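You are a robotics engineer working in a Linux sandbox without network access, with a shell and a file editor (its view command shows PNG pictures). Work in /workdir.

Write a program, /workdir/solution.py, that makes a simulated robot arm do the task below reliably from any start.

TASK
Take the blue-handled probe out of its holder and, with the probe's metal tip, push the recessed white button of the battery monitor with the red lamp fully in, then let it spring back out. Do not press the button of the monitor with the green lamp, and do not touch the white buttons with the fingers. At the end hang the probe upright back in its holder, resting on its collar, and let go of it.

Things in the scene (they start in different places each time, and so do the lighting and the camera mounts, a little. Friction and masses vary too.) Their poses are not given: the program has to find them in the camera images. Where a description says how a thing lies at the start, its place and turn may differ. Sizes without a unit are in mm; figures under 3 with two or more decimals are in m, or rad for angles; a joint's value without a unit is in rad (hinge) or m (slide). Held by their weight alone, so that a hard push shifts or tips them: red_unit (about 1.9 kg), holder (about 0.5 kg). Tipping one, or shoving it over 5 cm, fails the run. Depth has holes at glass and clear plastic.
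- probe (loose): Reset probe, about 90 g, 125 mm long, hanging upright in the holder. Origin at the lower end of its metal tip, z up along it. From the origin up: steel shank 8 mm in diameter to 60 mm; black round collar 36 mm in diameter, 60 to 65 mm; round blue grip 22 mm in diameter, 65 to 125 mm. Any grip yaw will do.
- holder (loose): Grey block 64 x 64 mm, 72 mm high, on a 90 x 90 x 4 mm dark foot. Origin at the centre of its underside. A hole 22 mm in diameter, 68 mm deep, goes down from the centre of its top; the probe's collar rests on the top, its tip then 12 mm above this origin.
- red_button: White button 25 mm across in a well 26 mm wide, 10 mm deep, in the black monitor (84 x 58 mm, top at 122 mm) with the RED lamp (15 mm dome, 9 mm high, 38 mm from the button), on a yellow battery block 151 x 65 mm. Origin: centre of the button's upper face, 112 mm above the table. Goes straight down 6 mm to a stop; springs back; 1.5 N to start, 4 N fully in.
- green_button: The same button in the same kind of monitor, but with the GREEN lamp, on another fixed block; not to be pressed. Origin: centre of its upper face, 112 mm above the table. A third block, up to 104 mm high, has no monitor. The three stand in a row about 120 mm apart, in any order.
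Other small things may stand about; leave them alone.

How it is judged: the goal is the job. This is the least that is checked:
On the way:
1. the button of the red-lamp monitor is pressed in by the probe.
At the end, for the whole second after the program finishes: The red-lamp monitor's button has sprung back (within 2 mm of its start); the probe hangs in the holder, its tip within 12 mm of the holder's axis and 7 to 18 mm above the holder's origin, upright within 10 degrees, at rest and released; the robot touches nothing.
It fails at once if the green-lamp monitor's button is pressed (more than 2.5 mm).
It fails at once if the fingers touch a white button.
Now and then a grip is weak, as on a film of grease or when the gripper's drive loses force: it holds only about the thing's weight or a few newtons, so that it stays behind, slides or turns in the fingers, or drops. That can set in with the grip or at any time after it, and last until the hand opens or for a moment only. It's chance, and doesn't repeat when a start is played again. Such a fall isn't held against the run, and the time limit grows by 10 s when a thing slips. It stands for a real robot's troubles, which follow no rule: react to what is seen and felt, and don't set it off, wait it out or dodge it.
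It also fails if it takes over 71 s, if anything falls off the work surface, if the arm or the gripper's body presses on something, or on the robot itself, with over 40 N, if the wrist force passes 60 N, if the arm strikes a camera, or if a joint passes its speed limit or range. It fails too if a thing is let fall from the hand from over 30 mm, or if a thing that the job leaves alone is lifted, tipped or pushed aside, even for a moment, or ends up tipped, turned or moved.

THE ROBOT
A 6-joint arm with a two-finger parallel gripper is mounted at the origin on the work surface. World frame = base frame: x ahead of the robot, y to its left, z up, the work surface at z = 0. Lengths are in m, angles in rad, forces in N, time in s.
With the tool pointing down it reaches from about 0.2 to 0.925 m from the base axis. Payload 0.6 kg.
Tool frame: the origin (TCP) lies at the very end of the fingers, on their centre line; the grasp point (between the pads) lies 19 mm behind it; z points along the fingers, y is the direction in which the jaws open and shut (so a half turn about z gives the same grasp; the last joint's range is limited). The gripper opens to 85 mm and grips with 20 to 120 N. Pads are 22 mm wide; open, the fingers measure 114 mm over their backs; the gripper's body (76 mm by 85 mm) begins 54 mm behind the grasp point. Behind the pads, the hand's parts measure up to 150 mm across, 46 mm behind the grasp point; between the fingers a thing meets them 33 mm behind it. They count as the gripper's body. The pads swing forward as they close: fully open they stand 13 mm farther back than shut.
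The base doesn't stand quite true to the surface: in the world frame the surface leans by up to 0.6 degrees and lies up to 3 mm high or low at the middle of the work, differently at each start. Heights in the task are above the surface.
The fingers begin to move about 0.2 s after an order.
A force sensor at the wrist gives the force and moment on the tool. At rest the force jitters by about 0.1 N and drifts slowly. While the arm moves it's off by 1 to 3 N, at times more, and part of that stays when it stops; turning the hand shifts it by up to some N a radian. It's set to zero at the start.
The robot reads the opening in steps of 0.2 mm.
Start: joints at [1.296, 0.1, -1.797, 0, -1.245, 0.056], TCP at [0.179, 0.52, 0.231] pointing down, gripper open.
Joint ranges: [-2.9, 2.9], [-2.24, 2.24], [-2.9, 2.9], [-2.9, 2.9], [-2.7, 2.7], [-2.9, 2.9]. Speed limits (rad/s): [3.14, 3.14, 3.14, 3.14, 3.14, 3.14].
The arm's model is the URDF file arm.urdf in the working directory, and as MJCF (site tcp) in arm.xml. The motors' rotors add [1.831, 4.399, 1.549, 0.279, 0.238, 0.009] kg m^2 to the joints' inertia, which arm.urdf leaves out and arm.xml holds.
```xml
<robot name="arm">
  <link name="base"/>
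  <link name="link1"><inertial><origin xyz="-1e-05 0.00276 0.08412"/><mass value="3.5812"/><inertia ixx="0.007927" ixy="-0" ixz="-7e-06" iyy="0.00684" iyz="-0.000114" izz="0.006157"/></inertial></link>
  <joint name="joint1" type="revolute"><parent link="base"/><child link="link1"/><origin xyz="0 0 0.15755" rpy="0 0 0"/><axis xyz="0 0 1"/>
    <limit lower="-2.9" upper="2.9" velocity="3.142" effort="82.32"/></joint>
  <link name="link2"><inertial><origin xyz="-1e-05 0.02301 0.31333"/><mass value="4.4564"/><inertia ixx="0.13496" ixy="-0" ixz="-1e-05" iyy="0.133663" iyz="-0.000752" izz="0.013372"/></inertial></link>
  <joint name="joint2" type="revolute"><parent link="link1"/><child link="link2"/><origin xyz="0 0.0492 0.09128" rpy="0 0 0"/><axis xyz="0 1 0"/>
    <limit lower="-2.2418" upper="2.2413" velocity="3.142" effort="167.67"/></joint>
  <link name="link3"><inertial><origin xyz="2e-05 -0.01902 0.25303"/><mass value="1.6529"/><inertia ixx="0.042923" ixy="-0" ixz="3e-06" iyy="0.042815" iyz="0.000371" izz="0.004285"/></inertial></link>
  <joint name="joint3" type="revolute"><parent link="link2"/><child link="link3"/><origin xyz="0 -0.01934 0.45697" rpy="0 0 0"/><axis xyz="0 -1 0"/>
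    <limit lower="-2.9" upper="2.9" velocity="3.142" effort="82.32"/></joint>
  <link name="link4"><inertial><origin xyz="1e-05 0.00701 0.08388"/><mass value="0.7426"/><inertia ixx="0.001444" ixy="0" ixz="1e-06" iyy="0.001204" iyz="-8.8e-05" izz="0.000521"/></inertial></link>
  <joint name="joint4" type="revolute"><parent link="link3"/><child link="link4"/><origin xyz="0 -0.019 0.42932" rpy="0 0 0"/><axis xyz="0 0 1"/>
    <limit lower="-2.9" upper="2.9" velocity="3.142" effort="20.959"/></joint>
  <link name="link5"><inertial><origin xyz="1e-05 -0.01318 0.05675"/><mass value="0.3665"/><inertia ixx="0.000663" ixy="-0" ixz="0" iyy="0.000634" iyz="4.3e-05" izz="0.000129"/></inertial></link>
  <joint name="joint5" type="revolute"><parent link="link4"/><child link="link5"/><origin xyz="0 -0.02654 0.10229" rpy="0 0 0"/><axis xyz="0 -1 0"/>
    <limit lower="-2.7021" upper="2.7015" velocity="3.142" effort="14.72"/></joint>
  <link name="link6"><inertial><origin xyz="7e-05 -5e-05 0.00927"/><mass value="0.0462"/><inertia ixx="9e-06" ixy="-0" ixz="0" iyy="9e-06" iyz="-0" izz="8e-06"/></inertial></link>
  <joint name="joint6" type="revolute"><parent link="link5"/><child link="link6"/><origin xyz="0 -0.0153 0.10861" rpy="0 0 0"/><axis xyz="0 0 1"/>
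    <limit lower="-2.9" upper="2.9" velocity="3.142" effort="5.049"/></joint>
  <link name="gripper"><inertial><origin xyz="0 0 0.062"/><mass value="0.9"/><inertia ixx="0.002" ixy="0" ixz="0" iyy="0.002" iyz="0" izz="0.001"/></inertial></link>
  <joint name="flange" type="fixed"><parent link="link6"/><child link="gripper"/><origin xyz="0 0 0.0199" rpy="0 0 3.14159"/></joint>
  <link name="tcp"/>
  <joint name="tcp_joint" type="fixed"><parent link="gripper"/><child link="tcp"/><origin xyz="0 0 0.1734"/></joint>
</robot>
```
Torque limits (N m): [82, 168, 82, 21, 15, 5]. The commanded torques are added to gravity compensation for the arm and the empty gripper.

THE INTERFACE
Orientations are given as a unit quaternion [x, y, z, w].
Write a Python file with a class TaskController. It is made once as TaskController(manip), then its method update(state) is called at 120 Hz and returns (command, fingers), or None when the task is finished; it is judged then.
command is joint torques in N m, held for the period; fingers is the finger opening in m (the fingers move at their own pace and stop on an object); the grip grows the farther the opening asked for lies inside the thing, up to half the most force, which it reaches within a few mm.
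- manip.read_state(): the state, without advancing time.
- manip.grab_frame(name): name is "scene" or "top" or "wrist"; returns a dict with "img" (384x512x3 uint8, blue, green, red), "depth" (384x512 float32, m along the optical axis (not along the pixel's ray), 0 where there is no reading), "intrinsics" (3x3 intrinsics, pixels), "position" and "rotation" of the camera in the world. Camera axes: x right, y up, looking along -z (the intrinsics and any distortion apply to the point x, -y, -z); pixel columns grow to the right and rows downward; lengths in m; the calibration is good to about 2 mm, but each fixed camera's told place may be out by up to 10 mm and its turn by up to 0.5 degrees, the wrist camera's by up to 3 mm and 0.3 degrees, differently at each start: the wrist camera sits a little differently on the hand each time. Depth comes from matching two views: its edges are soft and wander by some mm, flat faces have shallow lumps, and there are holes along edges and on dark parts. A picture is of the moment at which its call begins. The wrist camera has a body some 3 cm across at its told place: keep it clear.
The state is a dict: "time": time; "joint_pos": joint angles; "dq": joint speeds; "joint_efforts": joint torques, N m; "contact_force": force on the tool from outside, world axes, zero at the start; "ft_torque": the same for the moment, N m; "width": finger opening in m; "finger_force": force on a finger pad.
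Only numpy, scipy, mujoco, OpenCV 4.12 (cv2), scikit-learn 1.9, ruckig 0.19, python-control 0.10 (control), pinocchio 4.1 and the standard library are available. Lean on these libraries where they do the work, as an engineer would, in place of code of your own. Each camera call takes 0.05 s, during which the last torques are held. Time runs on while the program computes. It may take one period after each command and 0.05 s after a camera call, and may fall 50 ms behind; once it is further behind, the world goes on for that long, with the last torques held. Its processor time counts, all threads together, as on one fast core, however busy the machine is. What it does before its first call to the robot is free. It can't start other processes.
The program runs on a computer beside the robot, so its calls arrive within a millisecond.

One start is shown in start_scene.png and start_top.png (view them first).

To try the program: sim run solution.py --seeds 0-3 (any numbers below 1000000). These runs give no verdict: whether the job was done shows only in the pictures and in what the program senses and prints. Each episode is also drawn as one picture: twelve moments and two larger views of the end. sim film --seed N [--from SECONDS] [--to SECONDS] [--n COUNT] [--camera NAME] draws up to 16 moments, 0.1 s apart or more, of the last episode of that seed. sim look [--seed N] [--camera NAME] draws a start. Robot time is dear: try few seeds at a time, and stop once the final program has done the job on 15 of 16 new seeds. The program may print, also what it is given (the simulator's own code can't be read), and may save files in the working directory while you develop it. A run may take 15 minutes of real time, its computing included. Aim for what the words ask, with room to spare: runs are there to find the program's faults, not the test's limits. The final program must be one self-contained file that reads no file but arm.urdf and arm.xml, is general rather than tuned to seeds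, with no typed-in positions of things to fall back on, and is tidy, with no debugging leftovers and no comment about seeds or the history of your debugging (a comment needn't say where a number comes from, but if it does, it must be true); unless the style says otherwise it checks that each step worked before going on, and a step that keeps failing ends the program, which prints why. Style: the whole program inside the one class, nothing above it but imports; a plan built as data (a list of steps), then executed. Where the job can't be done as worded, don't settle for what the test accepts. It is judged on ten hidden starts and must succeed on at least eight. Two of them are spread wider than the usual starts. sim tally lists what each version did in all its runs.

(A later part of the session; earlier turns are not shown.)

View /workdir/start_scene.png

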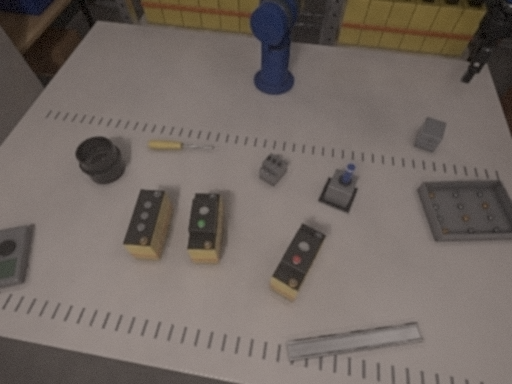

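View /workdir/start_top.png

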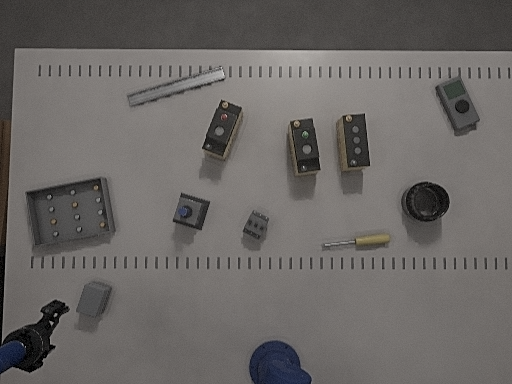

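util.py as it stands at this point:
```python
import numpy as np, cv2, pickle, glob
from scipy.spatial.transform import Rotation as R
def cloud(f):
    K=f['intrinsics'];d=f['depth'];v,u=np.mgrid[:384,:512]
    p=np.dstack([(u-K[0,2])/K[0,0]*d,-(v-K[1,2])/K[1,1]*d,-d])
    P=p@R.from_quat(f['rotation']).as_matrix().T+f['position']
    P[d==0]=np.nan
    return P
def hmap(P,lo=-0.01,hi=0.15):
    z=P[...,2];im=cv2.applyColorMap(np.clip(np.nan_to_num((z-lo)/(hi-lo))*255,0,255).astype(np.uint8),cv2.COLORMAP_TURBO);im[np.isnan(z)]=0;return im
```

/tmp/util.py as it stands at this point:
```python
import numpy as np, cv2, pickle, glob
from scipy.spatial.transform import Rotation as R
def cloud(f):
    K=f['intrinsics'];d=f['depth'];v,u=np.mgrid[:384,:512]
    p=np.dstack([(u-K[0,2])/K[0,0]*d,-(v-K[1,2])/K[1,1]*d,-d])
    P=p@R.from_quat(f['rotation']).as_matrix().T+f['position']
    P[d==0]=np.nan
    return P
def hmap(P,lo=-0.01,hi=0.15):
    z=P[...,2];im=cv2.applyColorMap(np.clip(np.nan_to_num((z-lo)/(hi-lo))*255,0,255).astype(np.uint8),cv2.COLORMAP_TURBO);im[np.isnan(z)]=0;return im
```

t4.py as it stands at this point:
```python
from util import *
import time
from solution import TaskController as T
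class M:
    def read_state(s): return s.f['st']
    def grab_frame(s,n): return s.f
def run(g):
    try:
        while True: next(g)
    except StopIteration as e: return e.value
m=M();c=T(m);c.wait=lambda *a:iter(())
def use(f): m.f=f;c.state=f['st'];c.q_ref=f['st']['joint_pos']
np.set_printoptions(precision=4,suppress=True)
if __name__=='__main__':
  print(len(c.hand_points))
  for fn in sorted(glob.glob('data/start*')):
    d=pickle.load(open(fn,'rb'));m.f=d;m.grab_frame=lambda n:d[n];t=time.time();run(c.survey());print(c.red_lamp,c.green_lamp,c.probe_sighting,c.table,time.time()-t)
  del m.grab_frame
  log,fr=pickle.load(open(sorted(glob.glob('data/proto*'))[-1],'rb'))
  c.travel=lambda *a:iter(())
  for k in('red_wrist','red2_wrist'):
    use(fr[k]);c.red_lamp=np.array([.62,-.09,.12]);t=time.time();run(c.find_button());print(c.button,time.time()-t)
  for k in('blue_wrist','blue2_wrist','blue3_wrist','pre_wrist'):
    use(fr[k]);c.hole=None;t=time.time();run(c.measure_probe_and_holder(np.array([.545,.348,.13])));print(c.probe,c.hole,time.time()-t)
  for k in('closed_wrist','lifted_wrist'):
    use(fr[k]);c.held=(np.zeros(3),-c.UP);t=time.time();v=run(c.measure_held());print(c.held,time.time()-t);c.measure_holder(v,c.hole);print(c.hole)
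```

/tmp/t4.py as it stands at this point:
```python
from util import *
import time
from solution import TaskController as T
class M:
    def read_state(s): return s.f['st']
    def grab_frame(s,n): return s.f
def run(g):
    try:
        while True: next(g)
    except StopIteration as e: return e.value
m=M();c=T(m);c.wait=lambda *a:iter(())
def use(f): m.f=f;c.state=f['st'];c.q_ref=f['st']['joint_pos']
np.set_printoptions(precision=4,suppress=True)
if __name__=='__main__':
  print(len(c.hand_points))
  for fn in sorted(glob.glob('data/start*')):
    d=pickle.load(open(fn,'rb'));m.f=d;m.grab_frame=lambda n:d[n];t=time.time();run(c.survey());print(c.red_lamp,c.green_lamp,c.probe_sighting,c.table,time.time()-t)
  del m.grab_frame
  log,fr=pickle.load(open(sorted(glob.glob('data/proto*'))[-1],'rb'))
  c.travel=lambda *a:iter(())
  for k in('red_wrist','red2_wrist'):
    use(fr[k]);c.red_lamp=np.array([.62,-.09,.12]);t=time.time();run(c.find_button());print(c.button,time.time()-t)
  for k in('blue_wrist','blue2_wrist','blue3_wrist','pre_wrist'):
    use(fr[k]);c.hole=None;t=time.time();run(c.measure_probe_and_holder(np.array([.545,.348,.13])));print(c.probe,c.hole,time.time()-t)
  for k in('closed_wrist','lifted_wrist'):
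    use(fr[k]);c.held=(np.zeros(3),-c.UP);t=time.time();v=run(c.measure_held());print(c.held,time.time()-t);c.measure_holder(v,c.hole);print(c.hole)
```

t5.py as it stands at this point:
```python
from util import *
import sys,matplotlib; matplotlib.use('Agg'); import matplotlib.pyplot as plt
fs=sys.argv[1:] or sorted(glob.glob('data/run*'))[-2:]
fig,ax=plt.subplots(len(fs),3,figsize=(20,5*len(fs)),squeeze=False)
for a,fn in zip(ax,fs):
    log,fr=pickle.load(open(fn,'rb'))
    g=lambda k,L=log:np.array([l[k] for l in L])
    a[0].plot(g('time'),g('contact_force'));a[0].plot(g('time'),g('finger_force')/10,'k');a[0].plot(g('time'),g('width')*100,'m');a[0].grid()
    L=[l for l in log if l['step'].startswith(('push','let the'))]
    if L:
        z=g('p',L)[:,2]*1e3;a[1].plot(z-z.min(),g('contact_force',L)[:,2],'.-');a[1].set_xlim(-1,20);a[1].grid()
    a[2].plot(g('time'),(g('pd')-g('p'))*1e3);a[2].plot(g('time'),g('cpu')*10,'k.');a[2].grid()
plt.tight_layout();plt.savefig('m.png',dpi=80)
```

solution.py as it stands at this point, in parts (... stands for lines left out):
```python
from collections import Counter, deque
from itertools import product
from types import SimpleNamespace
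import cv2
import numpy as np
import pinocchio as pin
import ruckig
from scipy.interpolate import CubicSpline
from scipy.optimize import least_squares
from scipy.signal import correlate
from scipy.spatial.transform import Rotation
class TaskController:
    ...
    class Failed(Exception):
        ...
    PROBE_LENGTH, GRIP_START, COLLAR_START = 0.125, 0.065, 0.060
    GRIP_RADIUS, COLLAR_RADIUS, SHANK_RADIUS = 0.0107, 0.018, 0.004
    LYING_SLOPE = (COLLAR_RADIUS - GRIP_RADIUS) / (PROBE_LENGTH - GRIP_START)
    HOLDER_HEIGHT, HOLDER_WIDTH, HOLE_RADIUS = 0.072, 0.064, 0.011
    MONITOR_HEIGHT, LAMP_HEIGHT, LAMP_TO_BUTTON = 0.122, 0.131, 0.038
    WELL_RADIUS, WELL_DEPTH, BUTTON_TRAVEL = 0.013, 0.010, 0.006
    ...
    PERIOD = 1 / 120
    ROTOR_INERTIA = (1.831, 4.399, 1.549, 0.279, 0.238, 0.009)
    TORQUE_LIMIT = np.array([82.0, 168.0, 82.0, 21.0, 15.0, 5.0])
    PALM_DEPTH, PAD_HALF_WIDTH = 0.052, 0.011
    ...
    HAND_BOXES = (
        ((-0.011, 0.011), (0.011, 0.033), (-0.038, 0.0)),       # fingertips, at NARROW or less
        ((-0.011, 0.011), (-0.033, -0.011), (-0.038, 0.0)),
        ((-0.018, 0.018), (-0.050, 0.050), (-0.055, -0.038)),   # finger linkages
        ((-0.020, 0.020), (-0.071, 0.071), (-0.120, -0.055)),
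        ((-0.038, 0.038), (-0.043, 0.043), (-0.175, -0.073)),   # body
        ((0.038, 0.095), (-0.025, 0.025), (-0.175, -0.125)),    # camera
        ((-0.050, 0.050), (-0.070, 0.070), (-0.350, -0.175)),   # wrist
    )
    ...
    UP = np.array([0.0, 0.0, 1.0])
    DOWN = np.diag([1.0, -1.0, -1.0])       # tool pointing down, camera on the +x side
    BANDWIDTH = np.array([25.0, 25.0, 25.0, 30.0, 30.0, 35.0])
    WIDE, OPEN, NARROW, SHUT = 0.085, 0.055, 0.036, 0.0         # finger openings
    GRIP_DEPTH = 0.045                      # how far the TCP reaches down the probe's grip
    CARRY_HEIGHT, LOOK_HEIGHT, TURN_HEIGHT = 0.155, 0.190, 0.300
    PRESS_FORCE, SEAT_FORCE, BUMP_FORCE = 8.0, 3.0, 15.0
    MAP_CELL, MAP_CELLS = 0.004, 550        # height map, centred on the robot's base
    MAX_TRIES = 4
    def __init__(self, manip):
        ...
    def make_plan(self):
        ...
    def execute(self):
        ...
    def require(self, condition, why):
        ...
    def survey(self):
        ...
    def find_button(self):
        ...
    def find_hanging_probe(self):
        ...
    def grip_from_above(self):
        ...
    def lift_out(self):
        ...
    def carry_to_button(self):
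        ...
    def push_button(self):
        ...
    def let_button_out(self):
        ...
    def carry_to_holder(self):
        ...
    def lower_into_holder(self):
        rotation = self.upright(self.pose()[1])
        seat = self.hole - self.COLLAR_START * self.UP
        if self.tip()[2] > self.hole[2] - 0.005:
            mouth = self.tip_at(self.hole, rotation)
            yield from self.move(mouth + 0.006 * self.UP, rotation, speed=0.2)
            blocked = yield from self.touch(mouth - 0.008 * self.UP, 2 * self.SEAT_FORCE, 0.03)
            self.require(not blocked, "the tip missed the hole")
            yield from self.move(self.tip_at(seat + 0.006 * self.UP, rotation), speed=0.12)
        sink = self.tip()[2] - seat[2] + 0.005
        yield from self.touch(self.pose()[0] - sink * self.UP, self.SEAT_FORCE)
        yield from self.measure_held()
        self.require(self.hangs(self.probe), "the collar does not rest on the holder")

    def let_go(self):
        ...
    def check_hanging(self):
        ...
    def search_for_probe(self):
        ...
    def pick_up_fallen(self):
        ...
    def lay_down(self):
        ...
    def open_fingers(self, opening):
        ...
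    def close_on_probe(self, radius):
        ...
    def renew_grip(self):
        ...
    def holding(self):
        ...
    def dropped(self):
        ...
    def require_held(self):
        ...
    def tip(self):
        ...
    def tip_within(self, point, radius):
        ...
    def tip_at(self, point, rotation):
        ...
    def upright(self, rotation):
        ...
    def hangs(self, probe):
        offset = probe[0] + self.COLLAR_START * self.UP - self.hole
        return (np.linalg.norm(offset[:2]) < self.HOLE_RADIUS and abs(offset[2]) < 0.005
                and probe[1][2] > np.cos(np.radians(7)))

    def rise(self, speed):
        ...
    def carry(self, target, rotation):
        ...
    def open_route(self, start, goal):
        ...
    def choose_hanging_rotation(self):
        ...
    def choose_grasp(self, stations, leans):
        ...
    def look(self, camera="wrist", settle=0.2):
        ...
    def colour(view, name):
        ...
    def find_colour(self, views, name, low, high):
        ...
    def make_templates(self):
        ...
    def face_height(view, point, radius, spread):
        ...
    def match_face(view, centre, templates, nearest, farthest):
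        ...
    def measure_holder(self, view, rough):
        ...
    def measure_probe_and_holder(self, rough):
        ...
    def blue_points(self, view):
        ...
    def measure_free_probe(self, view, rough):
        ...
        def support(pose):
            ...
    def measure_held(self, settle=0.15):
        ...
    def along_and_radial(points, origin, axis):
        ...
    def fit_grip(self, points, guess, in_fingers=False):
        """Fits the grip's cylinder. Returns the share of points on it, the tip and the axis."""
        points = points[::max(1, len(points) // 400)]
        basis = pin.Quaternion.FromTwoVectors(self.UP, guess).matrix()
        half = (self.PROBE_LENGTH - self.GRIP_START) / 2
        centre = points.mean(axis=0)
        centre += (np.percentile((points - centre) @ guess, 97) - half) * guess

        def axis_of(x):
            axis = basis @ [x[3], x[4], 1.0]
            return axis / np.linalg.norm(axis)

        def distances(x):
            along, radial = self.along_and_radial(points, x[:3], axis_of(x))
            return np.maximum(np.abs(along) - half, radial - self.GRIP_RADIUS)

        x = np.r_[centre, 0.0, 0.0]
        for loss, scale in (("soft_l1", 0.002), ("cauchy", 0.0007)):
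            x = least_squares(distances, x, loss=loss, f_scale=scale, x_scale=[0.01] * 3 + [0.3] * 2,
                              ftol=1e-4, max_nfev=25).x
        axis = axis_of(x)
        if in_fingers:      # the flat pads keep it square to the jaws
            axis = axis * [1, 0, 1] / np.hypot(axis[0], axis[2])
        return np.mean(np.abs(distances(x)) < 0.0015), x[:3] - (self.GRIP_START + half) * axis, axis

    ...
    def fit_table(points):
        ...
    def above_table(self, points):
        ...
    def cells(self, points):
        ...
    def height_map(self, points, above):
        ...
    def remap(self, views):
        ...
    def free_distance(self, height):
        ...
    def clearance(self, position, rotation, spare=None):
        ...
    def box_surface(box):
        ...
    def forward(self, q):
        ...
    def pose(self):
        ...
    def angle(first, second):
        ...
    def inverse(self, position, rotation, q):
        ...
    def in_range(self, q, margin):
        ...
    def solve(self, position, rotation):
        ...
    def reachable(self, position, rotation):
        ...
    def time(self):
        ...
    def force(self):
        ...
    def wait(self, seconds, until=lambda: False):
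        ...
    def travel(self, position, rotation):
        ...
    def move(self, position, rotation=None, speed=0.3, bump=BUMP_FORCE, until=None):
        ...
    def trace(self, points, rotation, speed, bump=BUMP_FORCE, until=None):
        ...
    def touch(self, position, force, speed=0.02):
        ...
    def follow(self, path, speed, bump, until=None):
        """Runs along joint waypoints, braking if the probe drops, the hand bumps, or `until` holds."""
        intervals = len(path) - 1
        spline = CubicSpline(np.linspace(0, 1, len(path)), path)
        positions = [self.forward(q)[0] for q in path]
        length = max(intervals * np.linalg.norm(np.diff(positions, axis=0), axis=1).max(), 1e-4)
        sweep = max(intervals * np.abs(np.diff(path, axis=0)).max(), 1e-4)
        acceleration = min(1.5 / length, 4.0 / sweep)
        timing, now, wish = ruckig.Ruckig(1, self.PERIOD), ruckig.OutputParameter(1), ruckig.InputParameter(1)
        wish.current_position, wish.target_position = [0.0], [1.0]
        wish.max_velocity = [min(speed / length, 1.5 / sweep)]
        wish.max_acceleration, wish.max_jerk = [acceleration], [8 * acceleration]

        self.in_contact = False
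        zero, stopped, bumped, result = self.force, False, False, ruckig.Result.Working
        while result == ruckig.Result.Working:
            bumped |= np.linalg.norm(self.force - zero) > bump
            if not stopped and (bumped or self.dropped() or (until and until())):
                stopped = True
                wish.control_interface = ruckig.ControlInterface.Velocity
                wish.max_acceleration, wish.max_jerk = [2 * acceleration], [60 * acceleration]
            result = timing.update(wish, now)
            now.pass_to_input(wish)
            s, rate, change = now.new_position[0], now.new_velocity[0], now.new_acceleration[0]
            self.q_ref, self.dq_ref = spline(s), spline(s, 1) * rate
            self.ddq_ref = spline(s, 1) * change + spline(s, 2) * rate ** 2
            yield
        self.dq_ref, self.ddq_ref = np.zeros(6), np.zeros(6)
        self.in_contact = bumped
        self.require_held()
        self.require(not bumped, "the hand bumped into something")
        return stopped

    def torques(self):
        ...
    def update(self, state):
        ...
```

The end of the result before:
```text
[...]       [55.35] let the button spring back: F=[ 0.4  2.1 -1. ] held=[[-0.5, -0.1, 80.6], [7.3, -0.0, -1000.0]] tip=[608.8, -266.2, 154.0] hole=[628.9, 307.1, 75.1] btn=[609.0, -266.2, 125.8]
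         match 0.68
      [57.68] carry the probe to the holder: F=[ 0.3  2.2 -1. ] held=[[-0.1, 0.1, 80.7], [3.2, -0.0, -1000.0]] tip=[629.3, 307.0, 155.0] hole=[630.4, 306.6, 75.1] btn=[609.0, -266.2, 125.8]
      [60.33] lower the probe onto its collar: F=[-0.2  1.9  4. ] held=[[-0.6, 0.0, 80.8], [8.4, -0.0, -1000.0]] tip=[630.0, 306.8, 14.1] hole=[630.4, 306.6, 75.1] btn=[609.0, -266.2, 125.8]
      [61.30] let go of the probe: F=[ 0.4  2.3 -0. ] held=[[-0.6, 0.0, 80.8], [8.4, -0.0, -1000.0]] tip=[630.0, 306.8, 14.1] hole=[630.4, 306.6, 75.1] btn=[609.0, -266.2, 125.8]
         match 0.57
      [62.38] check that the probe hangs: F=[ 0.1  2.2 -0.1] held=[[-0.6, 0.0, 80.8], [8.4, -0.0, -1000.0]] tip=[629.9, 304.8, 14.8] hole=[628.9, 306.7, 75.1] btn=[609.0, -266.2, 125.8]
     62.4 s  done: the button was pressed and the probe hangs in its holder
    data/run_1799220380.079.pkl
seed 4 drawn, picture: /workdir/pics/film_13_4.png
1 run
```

```bash
cd /workdir; sim film --seed 4 --from 16 --to 46 --n 16 --camera scene; python - <<'E'
from util import *
log,fr=pickle.load(open('data/run_1799220380.079.pkl','rb'))
f=[f for f in fr if 26<f['st']['time']<44 and f['name']=='wrist']
i=[x['img'] for x in f][-6:]
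cv2.imwrite('m.png',np.vstack([np.hstack(i[:3]),np.hstack(i[3:6])]))
E
```

View /workdir/m.png

```text
picture: /workdir/pics/part_1_4.png
```

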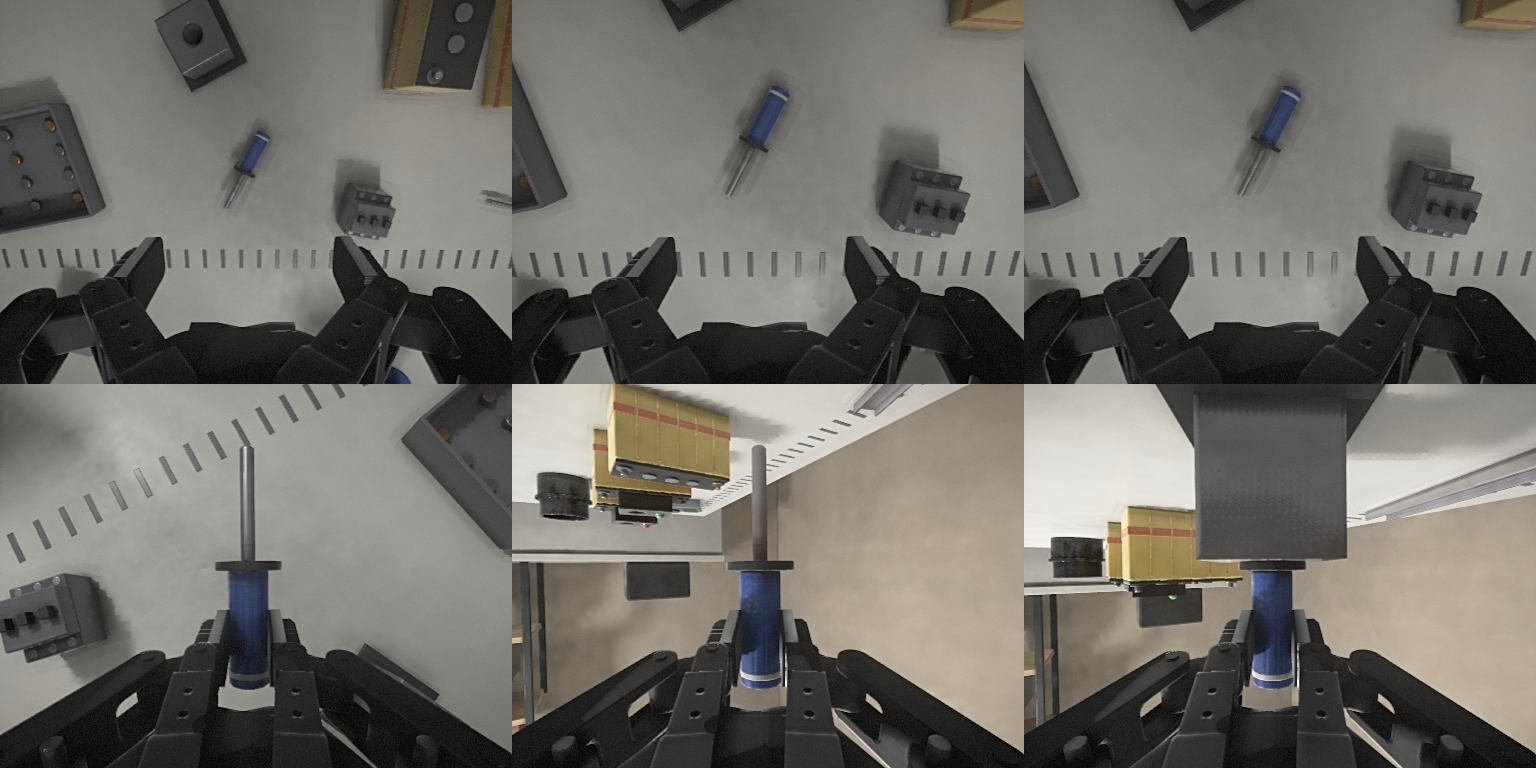

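```bash
cd /workdir; python - <<'E'
s=open('solution.py').read()
def rep(a,b):
    global s
    assert s.count(a)==1,(s.count(a),a)
    s=s.replace(a,b)
rep('''        centre += (np.percentile((points - centre) @ guess, 97) - half) * guess
''','''        low, high = np.percentile((points - centre) @ guess, [1, 99])
        centre += (high - half if high - low < 1.5 * half else (low + high) / 2) * guess
''')
rep("seat[2] + 0.005\n","seat[2] + 0.008\n")
rep("abs(offset[2]) < 0.005","abs(offset[2]) < 0.006")
rep("4.0 / sweep","5.0 / sweep");rep("1.5 / sweep","1.9 / sweep")
open('solution.py','w').write(s)
E
cat > t8.py <<'E'
from t4 import *
log,fr=pickle.load(open('data/run_1799220380.079.pkl','rb'))
for f in fr:
    if f['step'].split()[0] in('grip','lift','carry','push','lower') :
        use(f);c.held=(np.zeros(3),-c.UP if not 30<f['st']['time']<44 else np.array([-.9648,0,-.263]));run(c.measure_held());print(f['step'],c.held,c.probe[0])
E
python t8.py; sed -i 's/0.0213/0.0228/' inj2.py; python mkdev.py inj2.py; sim run dev.py --seeds 5; python mkdev.py; sim run dev.py --seeds 10-15 | grep -v -e '^ *\[' -e match
```

```text
grip the probe (array([-0.0001,  0.    ,  0.0805]), array([ 0.0004,  0.    , -1.    ])) [0.6328 0.3068 0.0143]
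lift the probe out (array([-0.0002, -0.    ,  0.0806]), array([ 0.0015, -0.    , -1.    ])) [0.6326 0.3068 0.1549]
carry the probe to the holder (array([0.0923, 0.    , 0.0212]), array([-0.9636,  0.    , -0.2673])) [0.629  0.3071 0.1581]
lower the probe onto its collar (array([ 0.0921, -0.0001,  0.0208]), array([-0.9647,  0.    , -0.2632])) [0.6286 0.3076 0.0146]
grip the probe (array([-0.0002,  0.0001,  0.0806]), array([ 0.0047, -0.    , -1.    ])) [0.6297 0.3076 0.0143]
lift the probe out (array([-0.0001, -0.0001,  0.0807]), array([ 0.0035,  0.    , -1.    ])) [0.6297 0.3077 0.1549]
carry the probe to the button (array([-0.0003, -0.    ,  0.0806]), array([ 0.0048, -0.    , -1.    ])) [ 0.6088 -0.2664  0.1551]
push the button in (array([-0.0005, -0.    ,  0.0807]), array([ 0.007, -0.   , -1.   ])) [ 0.609  -0.2663  0.1091]
carry the probe to the holder (array([-0.0001,  0.0001,  0.0807]), array([ 0.0032, -0.    , -1.    ])) [0.6293 0.307  0.155 ]
lower the probe onto its collar (array([-0.0006,  0.    ,  0.0808]), array([ 0.0084, -0.    , -1.    ])) [0.63   0.3068 0.0141]
seed 5: ran (39.53 s, 0.24 s of it while the program computed)
  peaks (forces smoothed over 0.04 s; joint_speed as a share of its limit): {'wrist_N': 6.59, 'joint_speed': 0.58}
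  printed:
      [ 0.13] survey the table: F=[-0.  -0.1 -0. ] held=None tip=None hole=None btn=None
         match 0.9
      [ 2.99] find the red monitor's button: F=[ 1.9 -0.8 -0. ] held=None tip=None hole=None btn=[518.1, -34.8, 121.4]
         match 0.56
      [ 4.33] find the probe in its holder: F=[ 1.7 -0.8  0. ] held=None tip=[480.2, 258.1, 13.9] hole=[477.9, 255.6, 73.8] btn=[518.1, -34.8, 121.4]
      [ 6.18] grip the probe: F=[ 2.1 -0.9  3.9] held=[[-0.0, 0.6, 80.1], [-3.9, 0.0, -1000.0]] tip=[478.8, 256.5, 13.9] hole=[477.9, 255.6, 73.8] btn=[518.1, -34.8, 121.4]
      [ 7.38] lift the probe out: F=[ 1.7 -0.9 -0.8] held=[[-0.1, 0.8, 80.1], [-4.6, -0.0, -1000.0]] tip=[478.5, 256.1, 154.9] hole=[477.9, 255.6, 73.8] btn=[518.1, -34.8, 121.4]
      [ 8.76] carry the probe to the button: F=[ 2.1 -0.5 -0.7] held=[[-0.5, 0.7, 80.2], [0.6, -0.0, -1000.0]] tip=[517.5, -34.8, 154.8] hole=[477.9, 255.6, 73.8] btn=[518.1, -34.8, 121.4]
     10.9 s  could not push the button in: the tip ended 1 mm above the stop, and no stop was felt
         match 0.67
      [12.82] carry the probe to the holder: F=[ 1.6 -0.8 -0.5] held=[[-1.0, 12.3, 111.7], [7.8, -0.0, -1000.0]] tip=[477.5, 244.6, 107.5] hole=[478.7, 256.0, 73.6] btn=None
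      [15.03] lower the probe onto its collar: F=[ 1.5 -2.4  4.2] held=[[-2.8, 12.6, 111.4], [24.9, -0.0, -999.7]] tip=[477.1, 255.6, 17.6] hole=[478.7, 256.0, 73.6] btn=None
      [15.98] let go of the probe: F=[ 1.5 -0.8 -0. ] held=[[-2.8, 12.6, 111.4], [24.9, -0.0, -999.7]] tip=[477.1, 255.6, 17.6] hole=[478.7, 256.0, 73.6] btn=None
     16.7 s  could not check that the probe hangs: no blue grip under the wrist camera
      [20.25] search for the probe: F=[ 1.7 -0.7  0.2] held=[[-2.8, 12.6, 111.4], [24.9, -0.0, -999.7]] tip=[469.4, 183.2, 28.4] hole=[478.7, 256.0, 73.6] btn=None
      [26.99] pick up the fallen probe: F=[-0.2 -0.6 -0.5] held=[[100.1, 0.8, -2.4], [-999.8, 0.0, -20.8]] tip=[470.5, 186.5, 171.8] hole=[478.7, 256.0, 73.6] btn=None
      [30.06] carry the probe to the holder: F=[-0.9  1.  -4.5] held=[[100.7, 0.7, -2.6], [-999.8, 0.0, -18.6]] tip=[478.6, 256.3, 154.4] hole=[478.7, 256.0, 73.6] btn=None
     31.2 s  could not lower the probe onto its collar: the tip missed the hole
      [32.38] carry the probe to the holder: F=[-0.8  1.1 -4.7] held=[[99.0, 0.9, -2.5], [-999.8, 0.0, -21.1]] tip=[478.8, 255.8, 156.7] hole=[478.7, 256.0, 73.6] btn=None
     33.5 s  could not lower the probe onto its collar: the tip missed the hole
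      [34.65] carry the probe to the holder: F=[-0.8  1.2 -4.8] held=[[100.6, 0.7, -2.7], [-999.8, 0.0, -18.4]] tip=[478.5, 256.2, 153.5] hole=[478.7, 256.0, 73.6] btn=None
     35.8 s  could not lower the probe onto its collar: the tip missed the hole
      [36.98] carry the probe to the holder: F=[-0.9  1.  -4.7] held=[[99.0, 0.7, -2.5], [-999.8, 0.0, -20.4]] tip=[478.6, 255.8, 156.7] hole=[478.7, 256.0, 73.6] btn=None
     38.0 s  could not lower the probe onto its collar: the tip missed the hole
    Giving up: 'lower the probe onto its collar' failed 4 times.
    data/run_1799220475.381.pkl
seed 5 drawn, picture: /workdir/pics/film_14_5.png
1 run
seed 10: ran (17.17 s, 0.16 s of it while the program computed)
  peaks (forces smoothed over 0.04 s; joint_speed as a share of its limit): {'wrist_N': 8.54, 'joint_speed': 0.29}
  printed:
      9.3 s  button at its stop; the tip is -0.1 mm from where it should be
     15.7 s  done: the button was pressed and the probe hangs in its holder
    data/run_1799220508.615.pkl
seed 11: ran (18.22 s, 0.07 s of it while the program computed)
  peaks (forces smoothed over 0.04 s; joint_speed as a share of its limit): {'wrist_N': 9.16, 'joint_speed': 0.37}
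  printed:
     10.2 s  button at its stop; the tip is +0.2 mm from where it should be
     16.8 s  done: the button was pressed and the probe hangs in its holder
    data/run_1799220509.646.pkl
seed 12: ran (17.48 s, 0.22 s of it while the program computed)
  peaks (forces smoothed over 0.04 s; joint_speed as a share of its limit): {'wrist_N': 8.77, 'joint_speed': 0.29}
  printed:
      9.6 s  button at its stop; the tip is -1.0 mm from where it should be
     16.0 s  done: the button was pressed and the probe hangs in its holder
    data/run_1799220508.460.pkl
seed 13: ran (18.27 s, 0.25 s of it while the program computed)
  peaks (forces smoothed over 0.04 s; joint_speed as a share of its limit): {'wrist_N': 8.98, 'joint_speed': 0.31}
  printed:
     10.1 s  button at its stop; the tip is -0.7 mm from where it should be
     16.9 s  done: the button was pressed and the probe hangs in its holder
    data/run_1799220509.918.pkl
seed 14: ran (19.55 s, 0.08 s of it while the program computed)
  peaks (forces smoothed over 0.04 s; joint_speed as a share of its limit): {'wrist_N': 8.55, 'joint_speed': 0.31}
  printed:
     11.0 s  button at its stop; the tip is -0.7 mm from where it should be
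     18.2 s  done: the button was pressed and the probe hangs in its holder
    data/run_1799220534.990.pkl
seed 15: ran (19.57 s, 0.07 s of it while the program computed)
  peaks (forces smoothed over 0.04 s; joint_speed as a share of its limit): {'wrist_N': 8.97, 'joint_speed': 0.36}
  printed:
     11.1 s  button at its stop; the tip is -0.1 mm from where it should be
     18.2 s  done: the button was pressed and the probe hangs in its holder
    data/run_1799220535.379.pkl
seed 10 drawn, picture: /workdir/pics/film_20_10.png
seed 11 drawn, picture: /workdir/pics/film_20_11.png
seed 12 drawn, picture: /workdir/pics/film_20_12.png
seed 13 drawn, picture: /workdir/pics/film_20_13.png
seed 14 drawn, picture: /workdir/pics/film_20_14.png
seed 15 drawn, picture: /workdir/pics/film_20_15.png
6 run
```

```bash
cd /workdir; python t5.py data/run_1799220475.381.pkl; cp m.png m2.png; python - <<'E'
from util import *
log,fr=pickle.load(open('data/run_1799220475.381.pkl','rb'))
f=[f for f in fr if 8<f['st']['time']<33 and f['name']=='wrist']
i=[cv2.putText(x['img'].copy(),f"{x['st']['time']:.1f} {x['step']}",(5,20),0,.6,(0,255,255)) for x in f][:12]
i+=[i[0]*0]*(12-len(i))
cv2.imwrite('m.png',np.vstack([np.hstack(i[k:k+4]) for k in (0,4,8)]))
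for l in log[::6]:
    if 9.3<l['time']<11.4 or 30.3<l['time']<31.5: print(round(l['time'],2),l['p'].round(4),l['contact_force'].round(1),l['width'],round(l['finger_force'],1))
E
python - <<'E'
import pickle,glob,numpy as np
for fn in sorted(glob.glob('/workdir/data/run*')):
    log,fr=pickle.load(open(fn,'rb'))
    ff=[l['finger_force'] for l in log if l['step'].split()[0] in('lift','carry','push','lower')]
    print(fn[-18:],np.percentile(ff,[0,10,50,100]).round(1))
E
```

View /workdir/m.png

```text
9.35 [ 0.5186 -0.0341  0.1955] [ 1.9 -0.6 -0.4] 0.020710000000000003 58.6
9.4 [ 0.5186 -0.0341  0.1955] [ 1.9 -0.6 -0.5] 0.020710000000000003 58.6
9.45 [ 0.5186 -0.0341  0.195 ] [ 1.8 -0.5 -0.2] 0.020710000000000003 58.6
9.5 [ 0.5185 -0.0341  0.194 ] [ 1.8 -1.  -0.6] 0.020710000000000003 58.6
9.55 [ 0.5185 -0.0341  0.193 ] [ 1.9 -0.7 -0.7] 0.020710000000000003 58.6
9.6 [ 0.5185 -0.0341  0.192 ] [ 1.8 -1.  -0.2] 0.020710000000000003 58.6
9.65 [ 0.5186 -0.0341  0.1911] [ 2.  -0.6  1.4] 0.020710000000000003 58.6
9.7 [ 0.5186 -0.0341  0.1903] [ 1.8 -0.3  1.6] 0.020710000000000003 58.6
9.75 [ 0.5187 -0.0341  0.1894] [ 1.8 -0.6  1.8] 0.020710000000000003 58.6
9.8 [ 0.5186 -0.0341  0.1883] [ 2.  -0.9  0. ] 0.0228 0.0
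9.85 [ 0.5186 -0.0341  0.1871] [ 1.9 -0.7  0.2] 0.0228 0.0
9.9 [ 0.5186 -0.0341  0.1859] [ 1.6 -0.2  0. ] 0.0228 0.0
9.95 [ 0.5186 -0.0341  0.1849] [ 1.6 -0.6 -0.2] 0.0228 0.0
10.0 [ 0.5186 -0.0341  0.1839] [ 1.6 -0.6  0.1] 0.0228 0.0
10.05 [ 0.5186 -0.0341  0.183 ] [ 1.8 -0.6  0.2] 0.0228 0.0
10.1 [ 0.5186 -0.0341  0.182 ] [ 1.8 -0.5  0.2] 0.0228 0.0
10.15 [ 0.5186 -0.0341  0.181 ] [ 2.  -0.6 -0. ] 0.0228 0.0
10.2 [ 0.5186 -0.0341  0.18  ] [ 1.9 -0.5 -0. ] 0.0228 0.0
10.25 [ 0.5186 -0.0341  0.179 ] [ 1.8 -1.  -0.3] 0.0228 0.0
10.3 [ 0.5186 -0.0341  0.178 ] [ 1.8 -0.6 -0.4] 0.0228 0.0
10.35 [ 0.5186 -0.0341  0.177 ] [ 1.6 -0.4  0.1] 0.0228 0.0
10.4 [ 0.5186 -0.0341  0.176 ] [ 1.6 -0.7  0. ] 0.0228 0.0
10.45 [ 0.5186 -0.0341  0.1751] [1.5 0.1 1. ] 0.0228 0.5
10.5 [ 0.5187 -0.0341  0.1742] [1.8 0.3 1.3] 0.0228 0.7
10.55 [ 0.5187 -0.0341  0.1733] [1.7 0.  1.7] 0.0228 0.9
10.6 [ 0.5187 -0.0341  0.1723] [ 1.6 -0.1  1.9] 0.0228 1.1
10.65 [ 0.5188 -0.0341  0.1713] [1.7 0.2 2.3] 0.0228 1.3
10.7 [ 0.5187 -0.0341  0.1706] [ 1.6 -0.1  2.3] 0.0228 1.4
10.75 [ 0.5188 -0.0341  0.1706] [ 1.9 -0.   2.9] 0.0228 1.4
10.8 [ 0.5187 -0.0341  0.1706] [ 2. -0.  3.] 0.0228 1.4
10.85 [ 0.5187 -0.0341  0.1705] [1.9 0.  3.1] 0.0228 1.4
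10.95 [ 0.5186 -0.0341  0.1703] [1.9 0.1 3.1] 0.0228 1.5
11.0 [ 0.5186 -0.0341  0.1704] [2.  0.  2.5] 0.0228 1.4
11.05 [ 0.5184 -0.0341  0.1721] [2.2 0.1 1.4] 0.0228 1.0
11.1 [ 0.5183 -0.0341  0.1771] [ 2.1 -0.2 -1.4] 0.0228 0.0
11.15 [ 0.5182 -0.0341  0.1853] [ 2.6 -0.3 -0.9] 0.0228 0.0
11.2 [ 0.5182 -0.0341  0.1948] [ 2.1 -0.7  0.1] 0.0228 0.0
11.25 [ 0.5183 -0.0341  0.2043] [1.7 0.2 0.4] 0.0228 0.0
11.3 [ 0.5184 -0.0341  0.2122] [1.4 0.4 0.6] 0.0228 0.0
11.35 [ 0.5184 -0.0341  0.2169] [ 2.2 -0.6  1. ] 0.0228 0.0
30.31 [0.4786 0.2512 0.229 ] [-0.6  0.8 -4. ] 0.01957 58.7
30.36 [0.4786 0.2512 0.219 ] [-1.3  1.8 -4.1] 0.01957 58.7
30.41 [0.4786 0.2512 0.2091] [-1.9  1.5 -4.4] 0.01957 58.7
30.46 [0.4787 0.2513 0.1992] [-1.1  1.7 -5. ] 0.01957 58.7
30.51 [0.4787 0.2513 0.1903] [-1.7  1.6 -5.8] 0.01957 58.7
30.56 [0.4787 0.2514 0.1839] [-0.2  1.7 -5.4] 0.01957 58.7
30.61 [0.4787 0.2514 0.181 ] [-0.6  1.5 -4.8] 0.01957 58.7
30.66 [0.4787 0.2515 0.1803] [-0.7  1.3 -4.8] 0.01957 58.7
30.71 [0.4788 0.2515 0.1803] [-0.8  1.2 -4.6] 0.01957 58.7
30.76 [0.4788 0.2515 0.1802] [-0.8  1.3 -4.8] 0.01957 58.7
30.81 [0.4788 0.2515 0.1801] [-0.8  1.2 -4.5] 0.01957 58.7
30.86 [0.4788 0.2515 0.1797] [-0.7  1.3 -3.7] 0.01957 58.7
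30.91 [0.4788 0.2515 0.1781] [-0.7  1.1 -4.9] 0.01957 58.7
30.96 [0.4788 0.2514 0.1766] [-0.9  1.3 -4.8] 0.01957 58.7
31.01 [0.4788 0.2514 0.1751] [-0.7  1.  -4.4] 0.01957 58.7
31.06 [0.4788 0.2515 0.1737] [-0.8  1.3 -4.3] 0.01957 58.7
31.11 [0.4788 0.2515 0.1722] [-0.9  0.9 -4.6] 0.01957 58.7
31.16 [0.4786 0.2515 0.172 ] [-0.6  1.8  1.9] 0.01957 58.7
31.21 [0.4786 0.2516 0.1721] [-1.2  1.2 -0.3] 0.01957 58.7
31.26 [0.4787 0.2516 0.1723] [-1.1  0.8 -6.1] 0.01957 58.7
31.31 [0.4788 0.2517 0.1747] [ 0.1  0.7 -6.5] 0.01957 58.7
31.36 [0.4788 0.2518 0.1812] [ 0.2  1.1 -6. ] 0.01957 58.7
31.41 [0.4788 0.2519 0.1905] [-0.1  1.7 -5.8] 0.01957 58.7
31.46 [0.4787 0.2519 0.2007] [-0.5  0.9 -5.1] 0.01957 58.7
1799219939.198.pkl [58.5 58.6 58.8 59.7]
1799219943.405.pkl [58.6 58.6 58.7 59.5]
1799220016.901.pkl [ 0.   0.  58.6 58.8]
1799220180.566.pkl [ 0.   0.  58.7 59. ]
1799220208.583.pkl [22.1 22.1 22.5 59.9]
1799220380.079.pkl [ 0.  58.6 58.7 59.7]
1799220475.381.pkl [ 0.  19.4 58.7 58.8]
1799220508.460.pkl [58.5 58.6 58.7 59.5]
1799220508.615.pkl [58.5 58.6 58.8 59.6]
1799220509.646.pkl [58.5 58.6 58.7 59.8]
1799220509.918.pkl [58.5 58.6 58.7 59.7]
1799220534.990.pkl [58.4 58.6 58.8 59.9]
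1799220535.379.pkl [58.5 58.6 58.6 59.8]
```

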